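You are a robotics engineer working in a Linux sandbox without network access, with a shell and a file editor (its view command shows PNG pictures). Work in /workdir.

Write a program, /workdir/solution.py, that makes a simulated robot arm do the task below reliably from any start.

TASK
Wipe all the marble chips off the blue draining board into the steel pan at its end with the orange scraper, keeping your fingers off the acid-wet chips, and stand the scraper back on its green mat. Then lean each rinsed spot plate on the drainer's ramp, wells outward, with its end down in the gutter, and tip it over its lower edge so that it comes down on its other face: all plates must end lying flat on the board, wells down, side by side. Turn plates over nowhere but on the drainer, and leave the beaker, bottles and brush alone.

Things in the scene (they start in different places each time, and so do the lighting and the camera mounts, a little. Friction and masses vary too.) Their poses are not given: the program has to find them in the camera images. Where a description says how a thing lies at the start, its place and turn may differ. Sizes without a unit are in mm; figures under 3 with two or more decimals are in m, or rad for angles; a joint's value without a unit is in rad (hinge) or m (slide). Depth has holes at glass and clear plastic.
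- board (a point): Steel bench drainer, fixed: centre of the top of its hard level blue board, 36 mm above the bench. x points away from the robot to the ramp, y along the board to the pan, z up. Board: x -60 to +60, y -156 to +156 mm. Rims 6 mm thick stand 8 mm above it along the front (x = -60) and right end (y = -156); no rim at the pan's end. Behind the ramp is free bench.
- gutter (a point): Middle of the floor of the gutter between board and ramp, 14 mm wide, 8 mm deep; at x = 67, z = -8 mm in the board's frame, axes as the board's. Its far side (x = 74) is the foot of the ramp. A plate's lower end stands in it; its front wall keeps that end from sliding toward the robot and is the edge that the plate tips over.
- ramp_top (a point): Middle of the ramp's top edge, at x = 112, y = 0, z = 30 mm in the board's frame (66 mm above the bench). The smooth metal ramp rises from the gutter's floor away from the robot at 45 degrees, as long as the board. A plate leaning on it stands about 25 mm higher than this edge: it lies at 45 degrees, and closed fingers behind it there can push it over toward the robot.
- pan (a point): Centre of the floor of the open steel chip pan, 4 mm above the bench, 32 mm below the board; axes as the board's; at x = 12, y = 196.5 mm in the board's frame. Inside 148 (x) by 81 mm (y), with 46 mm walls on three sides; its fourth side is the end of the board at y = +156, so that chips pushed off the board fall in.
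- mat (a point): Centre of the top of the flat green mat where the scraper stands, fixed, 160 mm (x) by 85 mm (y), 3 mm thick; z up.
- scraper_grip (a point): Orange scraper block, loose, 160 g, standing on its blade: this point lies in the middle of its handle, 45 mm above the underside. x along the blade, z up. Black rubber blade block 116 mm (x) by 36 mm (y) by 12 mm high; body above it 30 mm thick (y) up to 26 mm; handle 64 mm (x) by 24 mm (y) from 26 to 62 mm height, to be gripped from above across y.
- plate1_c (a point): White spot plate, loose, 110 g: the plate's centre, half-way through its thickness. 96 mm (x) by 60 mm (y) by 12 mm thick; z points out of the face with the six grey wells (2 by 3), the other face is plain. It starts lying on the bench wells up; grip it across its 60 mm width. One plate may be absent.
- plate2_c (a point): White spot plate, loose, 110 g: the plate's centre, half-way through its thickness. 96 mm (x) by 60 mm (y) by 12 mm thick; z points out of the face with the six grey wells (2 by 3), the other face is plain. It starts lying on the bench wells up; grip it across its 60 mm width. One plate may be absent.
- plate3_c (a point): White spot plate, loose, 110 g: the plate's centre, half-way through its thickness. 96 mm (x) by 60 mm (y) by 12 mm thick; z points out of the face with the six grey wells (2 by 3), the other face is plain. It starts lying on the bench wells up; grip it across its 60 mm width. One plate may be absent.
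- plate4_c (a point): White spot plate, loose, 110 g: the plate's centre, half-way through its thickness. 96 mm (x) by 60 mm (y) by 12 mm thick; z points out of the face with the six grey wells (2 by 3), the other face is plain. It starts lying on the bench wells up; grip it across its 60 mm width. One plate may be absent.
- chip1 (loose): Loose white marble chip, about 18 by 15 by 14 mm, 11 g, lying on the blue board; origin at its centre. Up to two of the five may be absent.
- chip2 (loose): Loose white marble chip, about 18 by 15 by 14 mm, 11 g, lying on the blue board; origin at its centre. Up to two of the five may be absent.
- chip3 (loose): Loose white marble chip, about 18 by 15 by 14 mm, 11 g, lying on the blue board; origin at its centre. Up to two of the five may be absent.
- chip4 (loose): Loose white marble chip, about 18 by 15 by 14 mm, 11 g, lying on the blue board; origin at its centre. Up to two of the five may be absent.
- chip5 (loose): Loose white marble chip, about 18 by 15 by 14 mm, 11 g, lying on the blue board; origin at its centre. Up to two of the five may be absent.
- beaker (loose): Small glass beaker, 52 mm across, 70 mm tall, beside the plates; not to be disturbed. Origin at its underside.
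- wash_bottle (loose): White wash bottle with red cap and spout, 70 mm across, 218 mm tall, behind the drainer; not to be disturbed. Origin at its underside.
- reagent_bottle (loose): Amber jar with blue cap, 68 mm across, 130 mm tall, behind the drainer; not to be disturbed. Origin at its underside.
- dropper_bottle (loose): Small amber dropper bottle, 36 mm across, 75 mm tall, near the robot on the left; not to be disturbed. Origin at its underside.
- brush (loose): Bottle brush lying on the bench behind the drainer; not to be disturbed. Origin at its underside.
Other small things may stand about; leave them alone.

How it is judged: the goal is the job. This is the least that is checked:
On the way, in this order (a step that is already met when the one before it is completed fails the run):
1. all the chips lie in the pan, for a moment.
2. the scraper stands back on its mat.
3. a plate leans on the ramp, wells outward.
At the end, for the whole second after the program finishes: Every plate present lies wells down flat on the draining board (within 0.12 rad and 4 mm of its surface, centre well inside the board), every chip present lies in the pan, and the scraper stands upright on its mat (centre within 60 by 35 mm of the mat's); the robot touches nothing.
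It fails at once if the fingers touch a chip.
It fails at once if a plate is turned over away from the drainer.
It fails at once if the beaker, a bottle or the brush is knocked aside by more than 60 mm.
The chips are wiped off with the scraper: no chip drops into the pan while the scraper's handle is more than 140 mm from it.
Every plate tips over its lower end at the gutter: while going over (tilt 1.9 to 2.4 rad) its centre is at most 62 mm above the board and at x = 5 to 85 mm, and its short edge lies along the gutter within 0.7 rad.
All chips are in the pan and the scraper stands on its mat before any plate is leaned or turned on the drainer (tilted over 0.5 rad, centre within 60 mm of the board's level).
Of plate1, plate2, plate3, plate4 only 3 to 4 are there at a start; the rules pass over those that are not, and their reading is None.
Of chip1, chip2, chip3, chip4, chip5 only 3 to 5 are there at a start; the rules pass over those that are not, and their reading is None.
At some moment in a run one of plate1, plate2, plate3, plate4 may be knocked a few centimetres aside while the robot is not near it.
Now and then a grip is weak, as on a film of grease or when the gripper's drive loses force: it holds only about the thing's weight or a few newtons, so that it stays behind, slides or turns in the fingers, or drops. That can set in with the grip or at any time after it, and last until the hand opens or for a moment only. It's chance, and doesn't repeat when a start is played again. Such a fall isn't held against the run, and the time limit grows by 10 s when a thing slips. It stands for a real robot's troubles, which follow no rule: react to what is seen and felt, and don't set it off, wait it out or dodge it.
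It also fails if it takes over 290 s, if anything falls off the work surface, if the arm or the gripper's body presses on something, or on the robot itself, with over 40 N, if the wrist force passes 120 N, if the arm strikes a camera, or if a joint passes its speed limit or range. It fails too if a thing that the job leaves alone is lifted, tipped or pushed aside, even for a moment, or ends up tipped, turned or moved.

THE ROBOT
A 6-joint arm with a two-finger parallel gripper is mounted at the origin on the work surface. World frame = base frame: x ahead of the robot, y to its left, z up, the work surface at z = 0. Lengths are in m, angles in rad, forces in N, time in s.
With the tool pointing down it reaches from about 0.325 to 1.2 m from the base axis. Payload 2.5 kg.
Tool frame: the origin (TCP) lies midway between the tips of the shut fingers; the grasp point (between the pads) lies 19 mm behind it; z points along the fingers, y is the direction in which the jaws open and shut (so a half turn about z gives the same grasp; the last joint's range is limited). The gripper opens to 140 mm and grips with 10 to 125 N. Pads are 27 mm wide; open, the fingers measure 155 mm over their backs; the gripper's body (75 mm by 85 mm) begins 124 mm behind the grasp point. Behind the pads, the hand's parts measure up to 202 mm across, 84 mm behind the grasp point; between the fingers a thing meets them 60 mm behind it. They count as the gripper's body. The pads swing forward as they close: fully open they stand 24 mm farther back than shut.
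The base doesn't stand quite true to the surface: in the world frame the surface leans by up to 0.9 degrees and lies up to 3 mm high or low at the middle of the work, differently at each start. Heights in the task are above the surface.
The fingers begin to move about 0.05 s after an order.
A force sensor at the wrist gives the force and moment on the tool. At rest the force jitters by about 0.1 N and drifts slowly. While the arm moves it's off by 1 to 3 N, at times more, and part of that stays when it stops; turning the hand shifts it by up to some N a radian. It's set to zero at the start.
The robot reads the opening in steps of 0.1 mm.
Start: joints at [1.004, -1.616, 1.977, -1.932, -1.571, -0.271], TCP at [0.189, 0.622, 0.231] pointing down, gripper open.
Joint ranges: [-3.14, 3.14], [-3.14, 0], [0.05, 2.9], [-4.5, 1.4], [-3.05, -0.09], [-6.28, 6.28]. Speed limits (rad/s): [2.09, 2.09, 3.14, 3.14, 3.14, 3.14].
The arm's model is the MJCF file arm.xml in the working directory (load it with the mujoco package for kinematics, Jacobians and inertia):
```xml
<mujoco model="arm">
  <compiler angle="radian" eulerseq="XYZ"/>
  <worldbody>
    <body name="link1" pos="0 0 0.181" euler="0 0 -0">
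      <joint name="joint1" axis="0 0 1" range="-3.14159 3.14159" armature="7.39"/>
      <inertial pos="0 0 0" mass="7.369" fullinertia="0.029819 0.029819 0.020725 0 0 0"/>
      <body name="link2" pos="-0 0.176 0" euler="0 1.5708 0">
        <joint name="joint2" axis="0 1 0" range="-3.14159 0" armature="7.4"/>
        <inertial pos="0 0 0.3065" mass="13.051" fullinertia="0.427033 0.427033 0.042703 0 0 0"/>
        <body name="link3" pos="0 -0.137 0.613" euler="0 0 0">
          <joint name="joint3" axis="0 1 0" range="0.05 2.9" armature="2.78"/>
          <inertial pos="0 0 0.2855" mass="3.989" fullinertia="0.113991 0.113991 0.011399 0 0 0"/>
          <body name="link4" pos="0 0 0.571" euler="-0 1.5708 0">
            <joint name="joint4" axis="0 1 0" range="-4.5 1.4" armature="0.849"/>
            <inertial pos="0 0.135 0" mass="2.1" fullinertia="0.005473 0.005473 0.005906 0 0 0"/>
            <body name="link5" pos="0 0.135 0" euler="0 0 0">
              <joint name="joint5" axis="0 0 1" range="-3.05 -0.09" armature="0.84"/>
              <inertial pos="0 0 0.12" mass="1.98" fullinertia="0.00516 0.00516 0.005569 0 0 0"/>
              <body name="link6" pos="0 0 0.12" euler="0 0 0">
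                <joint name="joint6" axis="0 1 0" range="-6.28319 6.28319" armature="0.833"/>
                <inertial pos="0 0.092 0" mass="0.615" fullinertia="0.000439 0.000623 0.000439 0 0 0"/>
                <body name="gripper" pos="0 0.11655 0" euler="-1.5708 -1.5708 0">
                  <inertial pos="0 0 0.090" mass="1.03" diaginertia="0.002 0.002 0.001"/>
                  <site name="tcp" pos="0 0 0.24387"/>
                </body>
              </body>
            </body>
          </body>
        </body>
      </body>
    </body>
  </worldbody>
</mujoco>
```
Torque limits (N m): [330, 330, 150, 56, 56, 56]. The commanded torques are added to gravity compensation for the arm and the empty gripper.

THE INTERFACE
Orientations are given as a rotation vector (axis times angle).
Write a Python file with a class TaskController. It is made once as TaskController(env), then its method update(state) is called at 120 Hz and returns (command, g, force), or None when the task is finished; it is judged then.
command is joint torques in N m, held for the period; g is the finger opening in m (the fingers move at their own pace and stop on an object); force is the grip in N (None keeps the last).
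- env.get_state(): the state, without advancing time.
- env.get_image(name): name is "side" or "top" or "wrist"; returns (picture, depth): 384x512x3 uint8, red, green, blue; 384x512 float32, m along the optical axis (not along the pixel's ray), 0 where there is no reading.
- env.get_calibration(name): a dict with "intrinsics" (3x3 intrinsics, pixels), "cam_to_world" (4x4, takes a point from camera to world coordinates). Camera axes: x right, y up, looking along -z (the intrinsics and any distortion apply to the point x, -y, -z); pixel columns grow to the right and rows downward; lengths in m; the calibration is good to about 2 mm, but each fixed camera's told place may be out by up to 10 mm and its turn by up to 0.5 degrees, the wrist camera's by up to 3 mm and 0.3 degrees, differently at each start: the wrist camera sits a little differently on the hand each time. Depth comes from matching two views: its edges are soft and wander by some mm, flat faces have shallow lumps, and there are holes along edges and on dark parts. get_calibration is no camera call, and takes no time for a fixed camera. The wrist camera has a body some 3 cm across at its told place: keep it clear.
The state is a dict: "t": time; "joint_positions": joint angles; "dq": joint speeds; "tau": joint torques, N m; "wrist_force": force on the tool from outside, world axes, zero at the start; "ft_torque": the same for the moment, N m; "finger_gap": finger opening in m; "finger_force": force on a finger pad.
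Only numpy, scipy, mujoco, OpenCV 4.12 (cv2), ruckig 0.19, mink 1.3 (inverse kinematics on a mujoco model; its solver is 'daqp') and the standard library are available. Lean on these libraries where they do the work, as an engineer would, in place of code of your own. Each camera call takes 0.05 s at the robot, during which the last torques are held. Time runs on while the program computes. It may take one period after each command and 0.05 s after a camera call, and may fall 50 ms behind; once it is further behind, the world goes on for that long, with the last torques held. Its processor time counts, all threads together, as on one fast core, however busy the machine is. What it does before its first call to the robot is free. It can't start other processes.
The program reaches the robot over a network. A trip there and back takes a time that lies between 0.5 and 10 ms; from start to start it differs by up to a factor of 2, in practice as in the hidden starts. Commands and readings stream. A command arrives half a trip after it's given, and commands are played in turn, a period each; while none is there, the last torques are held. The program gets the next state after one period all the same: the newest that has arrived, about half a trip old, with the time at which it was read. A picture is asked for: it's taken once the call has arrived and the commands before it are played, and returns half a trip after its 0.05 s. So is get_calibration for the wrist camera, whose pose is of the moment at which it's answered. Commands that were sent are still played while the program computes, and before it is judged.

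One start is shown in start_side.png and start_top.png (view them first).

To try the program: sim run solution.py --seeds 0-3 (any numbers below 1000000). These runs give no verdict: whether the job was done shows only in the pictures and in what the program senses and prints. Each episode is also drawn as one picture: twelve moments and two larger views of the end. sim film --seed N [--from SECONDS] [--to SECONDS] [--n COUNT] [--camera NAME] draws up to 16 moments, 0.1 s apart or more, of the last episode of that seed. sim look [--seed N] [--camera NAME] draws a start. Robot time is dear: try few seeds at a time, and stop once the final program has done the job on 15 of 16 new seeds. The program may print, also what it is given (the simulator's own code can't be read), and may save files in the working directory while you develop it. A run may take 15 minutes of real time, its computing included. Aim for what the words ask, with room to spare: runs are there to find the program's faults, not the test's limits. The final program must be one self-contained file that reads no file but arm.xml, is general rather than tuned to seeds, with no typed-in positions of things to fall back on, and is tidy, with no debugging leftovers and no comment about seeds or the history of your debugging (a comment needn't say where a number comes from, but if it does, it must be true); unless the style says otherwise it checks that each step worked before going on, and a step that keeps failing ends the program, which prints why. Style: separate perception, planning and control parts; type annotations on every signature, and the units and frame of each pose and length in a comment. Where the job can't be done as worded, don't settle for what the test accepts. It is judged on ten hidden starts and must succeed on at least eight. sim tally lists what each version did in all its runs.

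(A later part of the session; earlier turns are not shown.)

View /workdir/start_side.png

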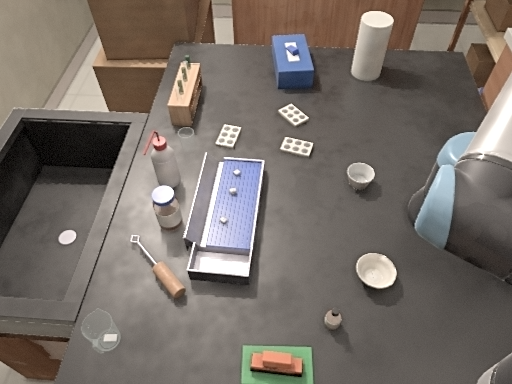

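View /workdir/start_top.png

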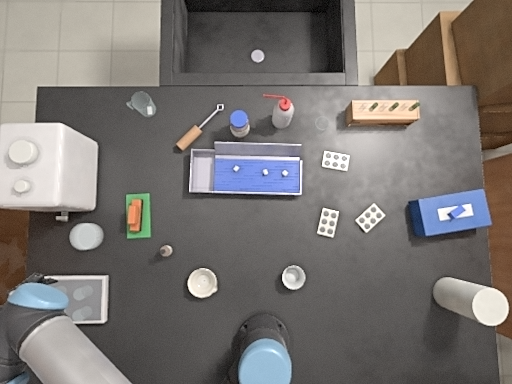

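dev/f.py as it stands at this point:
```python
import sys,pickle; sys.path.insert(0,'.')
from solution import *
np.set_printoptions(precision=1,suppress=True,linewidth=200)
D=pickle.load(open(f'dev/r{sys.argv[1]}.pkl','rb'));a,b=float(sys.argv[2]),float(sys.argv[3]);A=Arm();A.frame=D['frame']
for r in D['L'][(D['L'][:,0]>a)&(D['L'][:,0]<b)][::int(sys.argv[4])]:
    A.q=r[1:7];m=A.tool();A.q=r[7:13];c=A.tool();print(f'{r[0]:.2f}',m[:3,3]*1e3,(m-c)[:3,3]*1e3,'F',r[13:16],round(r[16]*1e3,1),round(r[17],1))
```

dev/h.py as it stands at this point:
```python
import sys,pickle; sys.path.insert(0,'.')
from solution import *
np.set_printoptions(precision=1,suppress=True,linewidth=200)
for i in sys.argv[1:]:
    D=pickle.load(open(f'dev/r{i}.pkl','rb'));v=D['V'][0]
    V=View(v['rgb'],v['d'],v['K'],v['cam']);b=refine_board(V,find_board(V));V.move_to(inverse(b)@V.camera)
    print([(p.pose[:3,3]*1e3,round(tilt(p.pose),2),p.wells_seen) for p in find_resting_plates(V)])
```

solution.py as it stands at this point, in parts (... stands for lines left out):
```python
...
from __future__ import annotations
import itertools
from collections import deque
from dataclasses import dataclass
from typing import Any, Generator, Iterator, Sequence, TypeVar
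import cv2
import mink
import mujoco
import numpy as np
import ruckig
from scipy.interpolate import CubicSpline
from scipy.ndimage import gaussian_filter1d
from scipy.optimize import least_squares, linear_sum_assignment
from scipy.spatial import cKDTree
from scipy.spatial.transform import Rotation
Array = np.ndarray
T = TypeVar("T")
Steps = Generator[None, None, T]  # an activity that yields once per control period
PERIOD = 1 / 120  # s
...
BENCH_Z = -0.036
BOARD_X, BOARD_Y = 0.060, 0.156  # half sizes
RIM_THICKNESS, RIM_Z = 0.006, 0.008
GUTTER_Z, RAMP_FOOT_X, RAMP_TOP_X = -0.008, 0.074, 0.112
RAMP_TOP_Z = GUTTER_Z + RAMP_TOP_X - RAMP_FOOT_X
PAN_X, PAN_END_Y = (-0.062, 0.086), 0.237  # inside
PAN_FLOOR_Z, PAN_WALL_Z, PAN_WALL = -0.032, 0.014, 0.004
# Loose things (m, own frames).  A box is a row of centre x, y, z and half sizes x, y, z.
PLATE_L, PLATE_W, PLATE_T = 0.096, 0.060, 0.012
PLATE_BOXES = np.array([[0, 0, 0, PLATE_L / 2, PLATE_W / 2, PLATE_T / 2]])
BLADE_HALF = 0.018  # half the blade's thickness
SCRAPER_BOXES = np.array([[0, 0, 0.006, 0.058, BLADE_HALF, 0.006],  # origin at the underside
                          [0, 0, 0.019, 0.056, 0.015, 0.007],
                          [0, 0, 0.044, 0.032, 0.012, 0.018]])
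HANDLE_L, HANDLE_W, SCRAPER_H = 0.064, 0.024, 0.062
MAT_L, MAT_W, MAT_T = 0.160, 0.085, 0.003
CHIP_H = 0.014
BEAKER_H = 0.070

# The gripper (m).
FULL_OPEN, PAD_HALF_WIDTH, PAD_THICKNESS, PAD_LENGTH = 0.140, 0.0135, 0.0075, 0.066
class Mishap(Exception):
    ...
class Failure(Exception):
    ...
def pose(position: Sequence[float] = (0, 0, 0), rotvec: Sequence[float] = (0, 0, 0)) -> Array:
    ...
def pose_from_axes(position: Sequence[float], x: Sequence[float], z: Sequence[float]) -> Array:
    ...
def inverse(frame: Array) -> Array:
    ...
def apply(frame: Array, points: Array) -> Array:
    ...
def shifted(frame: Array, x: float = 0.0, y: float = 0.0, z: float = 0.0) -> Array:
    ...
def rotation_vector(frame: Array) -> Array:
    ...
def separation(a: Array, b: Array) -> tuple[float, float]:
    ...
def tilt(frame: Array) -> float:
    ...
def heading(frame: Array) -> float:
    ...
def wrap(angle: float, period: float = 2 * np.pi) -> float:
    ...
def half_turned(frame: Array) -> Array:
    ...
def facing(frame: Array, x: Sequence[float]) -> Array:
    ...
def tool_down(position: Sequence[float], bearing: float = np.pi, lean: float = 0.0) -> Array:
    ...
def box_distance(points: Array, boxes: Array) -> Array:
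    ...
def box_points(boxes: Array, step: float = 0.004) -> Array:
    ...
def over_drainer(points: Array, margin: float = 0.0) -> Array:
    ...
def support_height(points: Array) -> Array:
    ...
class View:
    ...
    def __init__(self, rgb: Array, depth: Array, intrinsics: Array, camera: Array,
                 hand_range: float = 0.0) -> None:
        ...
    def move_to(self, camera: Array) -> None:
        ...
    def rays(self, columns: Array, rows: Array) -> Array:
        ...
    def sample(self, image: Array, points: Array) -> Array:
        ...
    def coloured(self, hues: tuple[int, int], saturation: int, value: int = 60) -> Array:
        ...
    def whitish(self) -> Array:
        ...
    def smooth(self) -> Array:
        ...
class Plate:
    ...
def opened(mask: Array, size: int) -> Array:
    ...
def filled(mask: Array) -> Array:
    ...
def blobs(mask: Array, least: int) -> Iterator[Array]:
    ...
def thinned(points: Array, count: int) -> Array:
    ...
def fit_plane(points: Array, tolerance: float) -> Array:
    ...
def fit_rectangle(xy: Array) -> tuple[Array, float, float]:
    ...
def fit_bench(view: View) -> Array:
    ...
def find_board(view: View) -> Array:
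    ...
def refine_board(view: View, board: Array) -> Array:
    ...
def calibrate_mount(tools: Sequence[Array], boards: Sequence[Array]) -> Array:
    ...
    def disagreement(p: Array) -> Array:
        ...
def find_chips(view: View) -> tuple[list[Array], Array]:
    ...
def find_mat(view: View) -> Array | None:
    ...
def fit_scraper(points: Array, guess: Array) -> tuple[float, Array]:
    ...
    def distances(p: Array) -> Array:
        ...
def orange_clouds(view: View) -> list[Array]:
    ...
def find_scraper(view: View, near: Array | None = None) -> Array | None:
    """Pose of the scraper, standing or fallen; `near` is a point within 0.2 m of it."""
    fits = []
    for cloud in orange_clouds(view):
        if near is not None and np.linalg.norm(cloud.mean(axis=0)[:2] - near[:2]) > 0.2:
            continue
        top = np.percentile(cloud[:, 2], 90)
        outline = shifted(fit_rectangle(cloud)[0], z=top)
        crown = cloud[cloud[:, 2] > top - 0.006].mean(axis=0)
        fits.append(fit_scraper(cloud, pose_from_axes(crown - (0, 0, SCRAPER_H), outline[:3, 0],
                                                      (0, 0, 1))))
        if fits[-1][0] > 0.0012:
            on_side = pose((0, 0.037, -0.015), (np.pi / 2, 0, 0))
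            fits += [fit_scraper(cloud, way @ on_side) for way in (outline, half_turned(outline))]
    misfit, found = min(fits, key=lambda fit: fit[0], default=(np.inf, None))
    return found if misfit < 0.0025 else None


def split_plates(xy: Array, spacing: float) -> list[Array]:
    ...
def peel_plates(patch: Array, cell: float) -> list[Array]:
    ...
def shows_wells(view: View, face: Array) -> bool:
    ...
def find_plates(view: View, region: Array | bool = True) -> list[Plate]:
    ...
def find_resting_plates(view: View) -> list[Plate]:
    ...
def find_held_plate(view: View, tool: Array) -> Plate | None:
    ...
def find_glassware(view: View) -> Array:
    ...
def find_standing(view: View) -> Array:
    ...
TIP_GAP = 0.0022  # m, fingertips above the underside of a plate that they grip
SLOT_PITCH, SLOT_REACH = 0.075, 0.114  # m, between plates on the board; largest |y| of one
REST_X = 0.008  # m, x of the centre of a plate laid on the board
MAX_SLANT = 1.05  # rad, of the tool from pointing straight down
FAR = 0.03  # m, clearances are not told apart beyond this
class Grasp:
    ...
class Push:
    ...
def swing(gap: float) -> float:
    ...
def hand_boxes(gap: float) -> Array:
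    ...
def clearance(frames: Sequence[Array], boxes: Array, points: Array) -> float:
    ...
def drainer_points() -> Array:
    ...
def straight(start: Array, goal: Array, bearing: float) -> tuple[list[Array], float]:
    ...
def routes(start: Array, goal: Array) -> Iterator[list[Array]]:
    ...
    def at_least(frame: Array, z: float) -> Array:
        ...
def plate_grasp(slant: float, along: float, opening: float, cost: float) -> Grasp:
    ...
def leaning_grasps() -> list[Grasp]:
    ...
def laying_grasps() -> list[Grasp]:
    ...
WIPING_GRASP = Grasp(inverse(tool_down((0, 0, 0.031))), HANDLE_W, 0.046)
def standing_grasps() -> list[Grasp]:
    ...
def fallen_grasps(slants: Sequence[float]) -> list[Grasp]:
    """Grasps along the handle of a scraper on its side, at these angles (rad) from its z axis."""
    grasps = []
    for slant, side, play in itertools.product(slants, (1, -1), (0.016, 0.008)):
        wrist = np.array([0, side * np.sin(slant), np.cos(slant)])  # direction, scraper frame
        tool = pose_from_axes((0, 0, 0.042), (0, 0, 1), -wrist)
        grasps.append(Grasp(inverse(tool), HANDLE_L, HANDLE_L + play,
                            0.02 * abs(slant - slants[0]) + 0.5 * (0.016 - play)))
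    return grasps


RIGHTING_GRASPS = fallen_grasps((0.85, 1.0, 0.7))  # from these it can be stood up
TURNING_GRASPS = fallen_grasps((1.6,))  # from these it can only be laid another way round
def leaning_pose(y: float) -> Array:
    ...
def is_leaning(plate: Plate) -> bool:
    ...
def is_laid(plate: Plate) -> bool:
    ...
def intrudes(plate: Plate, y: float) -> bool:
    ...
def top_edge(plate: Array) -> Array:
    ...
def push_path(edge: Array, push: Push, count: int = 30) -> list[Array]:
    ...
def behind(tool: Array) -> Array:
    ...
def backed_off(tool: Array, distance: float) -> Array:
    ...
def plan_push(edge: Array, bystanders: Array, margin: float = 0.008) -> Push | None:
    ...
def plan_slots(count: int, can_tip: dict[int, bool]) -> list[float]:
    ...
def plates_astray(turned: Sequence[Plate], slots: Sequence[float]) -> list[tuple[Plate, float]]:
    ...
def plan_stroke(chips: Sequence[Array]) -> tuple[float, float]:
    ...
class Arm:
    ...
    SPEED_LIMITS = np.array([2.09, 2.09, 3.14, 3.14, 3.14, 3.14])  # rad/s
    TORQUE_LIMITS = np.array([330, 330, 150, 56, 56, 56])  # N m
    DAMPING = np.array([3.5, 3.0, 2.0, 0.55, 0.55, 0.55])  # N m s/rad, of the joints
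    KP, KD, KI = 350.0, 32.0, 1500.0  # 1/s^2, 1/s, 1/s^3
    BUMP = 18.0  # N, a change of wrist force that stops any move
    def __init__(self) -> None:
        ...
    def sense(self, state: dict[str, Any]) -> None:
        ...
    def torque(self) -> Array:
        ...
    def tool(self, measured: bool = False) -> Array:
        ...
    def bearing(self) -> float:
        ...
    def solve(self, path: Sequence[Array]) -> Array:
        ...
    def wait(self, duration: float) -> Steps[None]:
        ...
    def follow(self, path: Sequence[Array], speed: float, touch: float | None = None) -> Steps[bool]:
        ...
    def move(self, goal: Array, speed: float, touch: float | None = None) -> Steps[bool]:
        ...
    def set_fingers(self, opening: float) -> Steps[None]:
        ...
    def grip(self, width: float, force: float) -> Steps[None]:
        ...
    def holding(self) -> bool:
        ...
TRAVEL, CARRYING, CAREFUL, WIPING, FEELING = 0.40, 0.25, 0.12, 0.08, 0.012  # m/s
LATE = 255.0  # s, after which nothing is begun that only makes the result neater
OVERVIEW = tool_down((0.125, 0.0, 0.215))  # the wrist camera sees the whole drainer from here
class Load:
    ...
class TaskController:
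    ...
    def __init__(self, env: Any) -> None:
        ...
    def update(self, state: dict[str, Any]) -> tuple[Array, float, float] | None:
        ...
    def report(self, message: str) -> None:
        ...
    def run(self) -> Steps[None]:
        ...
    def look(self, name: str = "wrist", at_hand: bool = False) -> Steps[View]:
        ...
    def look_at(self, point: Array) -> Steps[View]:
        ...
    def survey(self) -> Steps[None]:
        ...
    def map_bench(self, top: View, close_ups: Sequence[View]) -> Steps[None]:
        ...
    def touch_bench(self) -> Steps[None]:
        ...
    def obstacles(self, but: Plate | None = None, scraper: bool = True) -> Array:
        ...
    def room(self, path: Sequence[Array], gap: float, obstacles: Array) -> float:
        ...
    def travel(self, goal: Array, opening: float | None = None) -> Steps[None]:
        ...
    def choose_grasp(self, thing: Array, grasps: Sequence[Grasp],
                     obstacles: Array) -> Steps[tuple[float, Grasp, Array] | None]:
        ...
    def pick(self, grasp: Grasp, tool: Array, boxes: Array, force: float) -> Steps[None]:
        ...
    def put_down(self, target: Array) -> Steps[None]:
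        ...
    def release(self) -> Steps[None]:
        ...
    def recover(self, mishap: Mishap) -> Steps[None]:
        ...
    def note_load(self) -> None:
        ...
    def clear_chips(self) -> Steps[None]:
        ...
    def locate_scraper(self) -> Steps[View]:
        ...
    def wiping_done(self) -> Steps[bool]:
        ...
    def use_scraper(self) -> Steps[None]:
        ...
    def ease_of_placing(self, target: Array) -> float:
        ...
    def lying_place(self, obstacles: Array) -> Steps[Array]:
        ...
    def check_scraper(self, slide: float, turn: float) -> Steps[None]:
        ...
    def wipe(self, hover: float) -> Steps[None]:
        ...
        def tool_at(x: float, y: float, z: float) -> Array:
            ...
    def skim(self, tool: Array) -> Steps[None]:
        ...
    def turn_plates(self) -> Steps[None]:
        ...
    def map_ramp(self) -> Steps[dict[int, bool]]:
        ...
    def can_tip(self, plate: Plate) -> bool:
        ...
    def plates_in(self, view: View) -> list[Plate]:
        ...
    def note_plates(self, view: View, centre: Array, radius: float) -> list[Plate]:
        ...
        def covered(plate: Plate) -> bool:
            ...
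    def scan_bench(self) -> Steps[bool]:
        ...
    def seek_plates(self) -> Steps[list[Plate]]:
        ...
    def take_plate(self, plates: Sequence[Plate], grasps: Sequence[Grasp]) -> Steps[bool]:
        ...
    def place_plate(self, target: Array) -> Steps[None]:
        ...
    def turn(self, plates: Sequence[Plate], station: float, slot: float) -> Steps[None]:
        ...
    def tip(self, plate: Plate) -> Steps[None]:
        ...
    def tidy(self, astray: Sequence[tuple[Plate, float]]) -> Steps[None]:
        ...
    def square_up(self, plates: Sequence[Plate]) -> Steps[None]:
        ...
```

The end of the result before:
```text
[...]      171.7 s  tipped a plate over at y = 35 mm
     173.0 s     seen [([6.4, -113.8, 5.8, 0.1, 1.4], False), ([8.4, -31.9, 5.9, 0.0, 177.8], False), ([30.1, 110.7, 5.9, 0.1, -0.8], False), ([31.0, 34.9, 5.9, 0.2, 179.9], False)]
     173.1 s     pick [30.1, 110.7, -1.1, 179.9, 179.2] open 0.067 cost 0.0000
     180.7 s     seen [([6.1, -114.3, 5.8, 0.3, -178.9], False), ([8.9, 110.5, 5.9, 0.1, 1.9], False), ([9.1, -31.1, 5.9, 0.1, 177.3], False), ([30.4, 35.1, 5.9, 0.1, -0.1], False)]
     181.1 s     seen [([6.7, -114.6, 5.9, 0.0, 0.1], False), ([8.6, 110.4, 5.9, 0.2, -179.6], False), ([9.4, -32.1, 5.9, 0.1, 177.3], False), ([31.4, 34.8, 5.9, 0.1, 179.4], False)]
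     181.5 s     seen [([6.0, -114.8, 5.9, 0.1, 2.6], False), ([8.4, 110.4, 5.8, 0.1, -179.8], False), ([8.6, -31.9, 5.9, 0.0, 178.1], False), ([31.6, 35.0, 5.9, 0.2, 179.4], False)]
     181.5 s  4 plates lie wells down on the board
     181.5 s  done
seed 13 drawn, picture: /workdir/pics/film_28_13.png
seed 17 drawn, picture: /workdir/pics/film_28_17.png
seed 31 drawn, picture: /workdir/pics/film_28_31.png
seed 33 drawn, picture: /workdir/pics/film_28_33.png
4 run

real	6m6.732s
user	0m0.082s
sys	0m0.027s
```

```bash
cd /workdir; cat > dev/j.py <<'E'
import sys,pickle,time; sys.path.insert(0,'.')
from solution import *
np.set_printoptions(precision=1,suppress=True,linewidth=200)
out=[]
for i,t0,t1 in((16095,12,45),(71063,12,42),(8609,12,40),(55380,12,40),(20071,12,27)):
    D=pickle.load(open(f'dev/r{i}.pkl','rb'))
    for v in D['V']:
        if t0<v['t']<t1 and not v['hand'] and abs(v['tool'][0,3]-.125)>.002:
            V=View(v['rgb'],v['d'],v['K'],v['cam'],.235);t=time.time();s=find_scraper(V,v['tool'][:3,3]);t=time.time()-t
            if s is None: print(i,v['t'],None);continue
            c=min(orange_clouds(V),key=lambda c:np.linalg.norm(c.mean(0)-s[:3,3]));Q=apply(inverse(s),c)*1e3
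            print(i,round(v['t']),s[:3,3]*1e3,round(np.degrees(tilt(s))),np.percentile(Q,[1,99],axis=0).T.ravel(),'mis %.2f'%(np.minimum(abs(box_distance(Q/1e3,SCRAPER_BOXES[1:])),.01).mean()*1e3),round(t*1e3),'ms')
E
python dev/j.py; python dev/f.py 16095 24.6 25.7 8
python - <<'E'
exec(open('dev/ed.py').read())
between("        top = np.percentile(cloud[:, 2], 90)","    misfit, found = min",'''        # The largest flat face is the handle's top, the body's top, or a side.
        plane = fit_plane(cloud, 0.002)
        local = apply(inverse(plane), cloud)
        face = plane @ fit_rectangle(local[np.abs(local[:, 2]) < 0.002])[0]
        whole = plane @ fit_rectangle(local[np.abs(local[:, 2]) < 0.006])[0]
        on_side = pose((0, 0.037, -0.013), (np.pi / 2, 0, 0))
        for guess in (face @ pose((0, 0, -SCRAPER_H)), face @ pose((0, 0, -BODY_H)),
                      whole @ on_side, half_turned(whole) @ on_side):
            fits.append(fit_scraper(cloud, guess))
''')
rep("HANDLE_L, HANDLE_W, SCRAPER_H = 0.064, 0.024, 0.062","HANDLE_L, HANDLE_W, BODY_H, SCRAPER_H = 0.064, 0.024, 0.026, 0.062")
rep("pose_from_axes((0, 0, 0.042), (0, 0, 1), -wrist)","pose_from_axes((0, 0, BODY_H + 0.008 + PAD_HALF_WIDTH * np.sin(slant)), (0, 0, 1), -wrist)")
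save()
E
python dev/j.py; python dev/off.py | grep scr | cut -c1-60
```

```text
16095 14 [-111.5  376.9  -32.7] 0 [-53.7  53.5 -13.1  12.9  24.4  63.5] mis 0.61 29 ms
16095 21 [-115.2  135.3  -14.6] 99 [-55.5  49.1  10.1  17.7  10.7  61.9] mis 0.89 191 ms
16095 28 [-115.5  135.4  -14.9] 98 [-54.4  50.1  10.1  17.8  10.4  61.9] mis 0.88 89 ms
16095 34 [-116.4  137.8  -15.1] 98 [-51.7  52.1  10.3  17.8  10.4  61.8] mis 0.86 79 ms
16095 41 [-117.3  140.4  -15.1] 98 [-49.7  54.   10.3  18.   10.4  62.2] mis 0.89 93 ms
71063 14 [-135.5  313.   -33.1] 1 [-52.8  53.8 -13.2  13.   24.7  63.5] mis 0.59 34 ms
71063 21.1583 None
71063 22.3583 None
71063 24.775 None
71063 25.975 None
71063 28.3917 None
71063 29.5917 None
71063 32.0083 None
71063 33.2083 None
71063 35.625 None
71063 36.8333 None
71063 39.25 None
71063 40 [-78.9 153.6   3.6] 41 [-50.9  53.1 -13.5  13.5  10.6  63.3] mis 1.46 33 ms
8609 14 [-113.4  324.9  -33.2] 1 [-53.5  53.8 -13.   13.   24.6  63.6] mis 0.60 31 ms
8609 21 [-24.7  16.   25.3] 100 [-54.5  48.8  10.2  18.   11.9  60.6] mis 0.81 123 ms
8609 36 [-100.7  318.1  -33.2] 0 [-53.7  53.6 -12.9  13.3  24.6  63.5] mis 0.58 28 ms
55380 14 [-205.4  401.7  -32.4] 0 [-54.2  53.5 -13.3  13.3  24.5  63.5] mis 0.58 32 ms
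55380 22 [-13.1 -93.1  25.5] 100 [-53.2  51.2  10.3  17.8  10.6  61.1] mis 0.79 88 ms
55380 37 [-222.5  400.2  -32.3] 1 [-53.9  53.6 -13.5  12.9  24.3  63.4] mis 0.57 21 ms
20071 14 [  5.1 344.5 -32.9] 0 [-53.4  53.5 -13.   13.   24.5  63.5] mis 0.59 115 ms
20071 25 [  1.7 -50.    0.1] 0 [-54.   53.7 -13.6  13.   24.5  63.6] mis 0.59 19 ms
24.61 [-154.   120.7   -4.3] [0. 0. 0.] F [ 0.9 -1.3 -1. ] 79.9 0.0
24.68 [-153.9  120.7   -4.8] [0.1 0.  0.1] F [ 1.7 -1.2 -0.3] 79.9 0.0
24.74 [-153.9  120.7   -4.8] [0.1 0.  0.1] F [ 1.7 -1.4 -0. ] 79.9 0.0
24.81 [-154.   120.6   -4.9] [0. 0. 0.] F [ 1.7 -1.5  0.3] 79.9 0.0
24.88 [-154.   120.6   -5.1] [-0. -0. -0.] F [ 1.7 -1.4  0.2] 79.9 0.0
24.94 [-154.   120.7   -5.7] [-0.  0. -0.] F [ 1.9 -0.6  0.5] 79.9 0.0
25.01 [-154.   120.6   -6.8] [-0. -0. -0.] F [ 1.5 -0.8  0.2] 79.9 0.0
25.07 [-154.   120.6   -8.4] [-0. -0. -0.] F [ 1.3 -0.3  0.6] 79.9 0.0
25.14 [-154.   120.6  -10.4] [-0.  0. -0.] F [ 1.7 -1.2  0.8] 79.9 0.0
25.21 [-153.9  120.7  -12.7] [0.1 0.  0. ] F [-0.3 -2.4  7.1] 80.1 4.0
25.27 [-153.1  120.7  -12.8] [0.7 0.1 0.1] F [-7.2 -1.5 14.8] 80.1 7.9
25.34 [-153.5  120.7  -12.5] [0.3 0.1 0.4] F [-1.4 -1.6  4.7] 80.1 2.5
25.41 [-153.9  120.6  -12.2] [-0.1 -0.   0.2] F [ 1.5 -1.3 -0.3] 80.1 0.0
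25.48 [-154.1  120.6  -10.8] [0.  0.  0.3] F [ 1.6 -2.1  1. ] 79.9 0.0
25.54 [-154.2  120.6  -10.6] [-0.1 -0.   0.4] F [ 1.5 -1.4 -0.1] 79.9 0.0
25.61 [-154.3  120.5  -11.1] [-0.3 -0.  -0.1] F [ 1.7 -1.6 -0.5] 79.9 0.0
25.68 [-154.3  120.5  -10.6] [-0.2 -0.  -0.3] F [ 1.5 -1.8 -0.4] 79.9 0.0
16095 14 [-111.5  376.9  -32.8] 0 [-53.7  53.5 -13.1  12.9  24.4  63.5] mis 0.60 87 ms
16095 21 [-115.2  135.3  -14.6] 99 [-55.5  49.1  10.1  17.6  10.7  61.9] mis 0.89 165 ms
16095 28 [-116.5  138.5  -14.9] 98 [-51.1  53.4  10.1  17.8  10.4  61.9] mis 0.89 103 ms
16095 34 [-116.5  138.   -15.1] 98 [-51.5  52.3  10.3  17.8  10.4  61.8] mis 0.86 88 ms
16095 41 [-115.9  136.6  -15.1] 98 [-53.7  50.   10.3  18.   10.4  62.2] mis 0.88 99 ms
71063 14 [-135.5  313.   -33.1] 1 [-53.8  52.8 -13.   13.2  24.7  63.5] mis 0.59 77 ms
71063 21 [-79.4 154.9   3. ] 40 [-49.9  54.1 -13.1  14.5  12.1  63. ] mis 1.13 90 ms
71063 22 [-79.8 154.7   2.9] 40 [-54.4  51.  -12.4  14.6  11.2  63.3] mis 1.22 95 ms
71063 25 [-79.2 154.7   3.2] 40 [-53.7  48.4 -15.1  12.9  12.1  63. ] mis 1.19 83 ms
71063 26 [-79.4 155.1   3.1] 40 [-50.8  54.1 -14.8  15.   10.7  63.3] mis 1.33 150 ms
71063 28 [-79.2 155.1   3.1] 40 [-49.9  53.8 -13.3  14.   12.1  63.1] mis 1.16 98 ms
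71063 30 [-79.1 154.7   3.6] 40 [-53.4  51.1 -13.3  14.1  10.9  63.3] mis 1.38 113 ms
71063 32 [-79.2 154.9   3.2] 40 [-53.8  50.8 -14.4  13.2  12.2  63.1] mis 1.20 97 ms
71063 33 [-78.9 154.2   3.7] 40 [-53.6  52.4 -13.9  13.7  11.   63.1] mis 1.43 103 ms
71063 36 [-79.3 155.2   3.1] 40 [-49.9  54.  -13.4  14.1  12.3  63.1] mis 1.15 106 ms
71063 37 [-78.9 154.4   3.9] 40 [-52.1  53.  -14.   13.8  11.1  63.2] mis 1.49 97 ms
71063 39 [-79.5 155.6   2.8] 40 [-54.3  49.2 -14.   13.6  12.2  63.1] mis 1.10 101 ms
71063 40 [-78.9 155.1   3.5] 41 [-53.1  50.9 -12.5  14.8  10.7  63.3] mis 1.42 114 ms
8609 14 [-113.4  325.1  -33.2] 1 [-53.4  53.8 -13.1  13.   24.6  63.6] mis 0.60 87 ms
8609 21 [-24.8  16.3  25.4] 101 [-54.5  48.8  10.2  18.   12.1  60.8] mis 0.82 118 ms
8609 36 [-100.7  318.1  -33.2] 0 [-53.7  53.6 -12.9  13.4  24.6  63.5] mis 0.58 131 ms
55380 14 [-205.4  402.1  -32.4] 0 [-54.2  53.6 -13.2  13.3  24.5  63.6] mis 0.58 106 ms
55380 22 [-13.9 -93.2  25.6] 100 [-52.5  51.9  10.3  17.8  10.6  61.1] mis 0.79 144 ms
55380 37 [-222.4  401.   -32.3] 0 [-53.6  54.  -13.3  13.   24.4  63.4] mis 0.57 96 ms
20071 14 [  5.1 344.4 -32.9] 0 [-53.4  53.5 -12.9  13.   24.5  63.5] mis 0.59 264 ms
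20071 25 [  1.6 -49.9   0.1] 0 [-53.7  53.9 -13.   13.7  24.5  63.6] mis 0.59 113 ms
  scr [-110.   374.9  -32.3    0.6  -11.5] mat None chips 1 
  scr [-110.7  373.3  -33.2    2.1   -9.3] mat None chips 3 
  scr [-108.3  377.1  -33.3    0.4   -9.8] mat None chips 3 
  scr [-112.1  377.1  -33.1    0.2   -9.7] mat None chips 3 
  scr [-205.6  398.7  -33.7    1.    -4.7] mat [-225.2  399.
  scr [-206.   401.5  -32.8    0.9   -5.2] mat [-224.8  399.
  scr [-205.6  400.9  -32.9    0.2   -5. ] mat None chips 4 
  scr [-207.9  399.2  -32.8    0.8   -5.3] mat [-226.1  402.
  scr [-132.9  312.4  -33.7    2.6   -3.2] mat [-150.5  322.
  scr [-134.   316.8  -32.9    0.7   -3.7] mat [-151.6  323.
  scr [-131.6  312.7  -33.2    0.5   -4.2] mat None chips 3 
  scr [-134.3  311.6  -33.     0.4   -4.2] mat [-151.7  323.
  scr [-96.4 361.9 -31.9   1.8   7.6] mat None chips 4 []
  scr [-93.4 364.9 -33.2   1.3   9.2] mat [-107.1  359.7  -3
  scr [-94.1 361.3 -33.2   0.7   9. ] mat [-107.2  366.9  -3
  scr [-98.2 362.9 -33.3   0.2   8.7] mat [-107.2  366.8  -3
  scr [-89.6 393.  -33.4   1.5   3.9] mat [-101.1  383.3  -3
  scr [-89.4 396.9 -33.1   0.7   5.5] mat [-100.   384.6  -3
  scr [-90.1 393.4 -33.1   0.4   3.2] mat [-96.2 386.4 -33. 
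  scr [-91.9 391.1 -33.2   1.6   2.9] mat [-102.4  384.5  -3
  scr [-74.2 406.3 -33.5   2.   15.5] mat [-70.1 420.3 -33. 
  scr [-74.9 408.8 -33.    0.3  13.5] mat [-71.3 419.7 -33. 
  scr [-76.8 406.9 -33.2   1.3  13. ] mat [-70.6 420.  -33. 
  scr [-78.4 408.2 -33.3   1.7  13.1] mat None chips 5 []
{'View': [16, 11, 210, 410, 246, 129, 259, 184, 286, 265, 11
```

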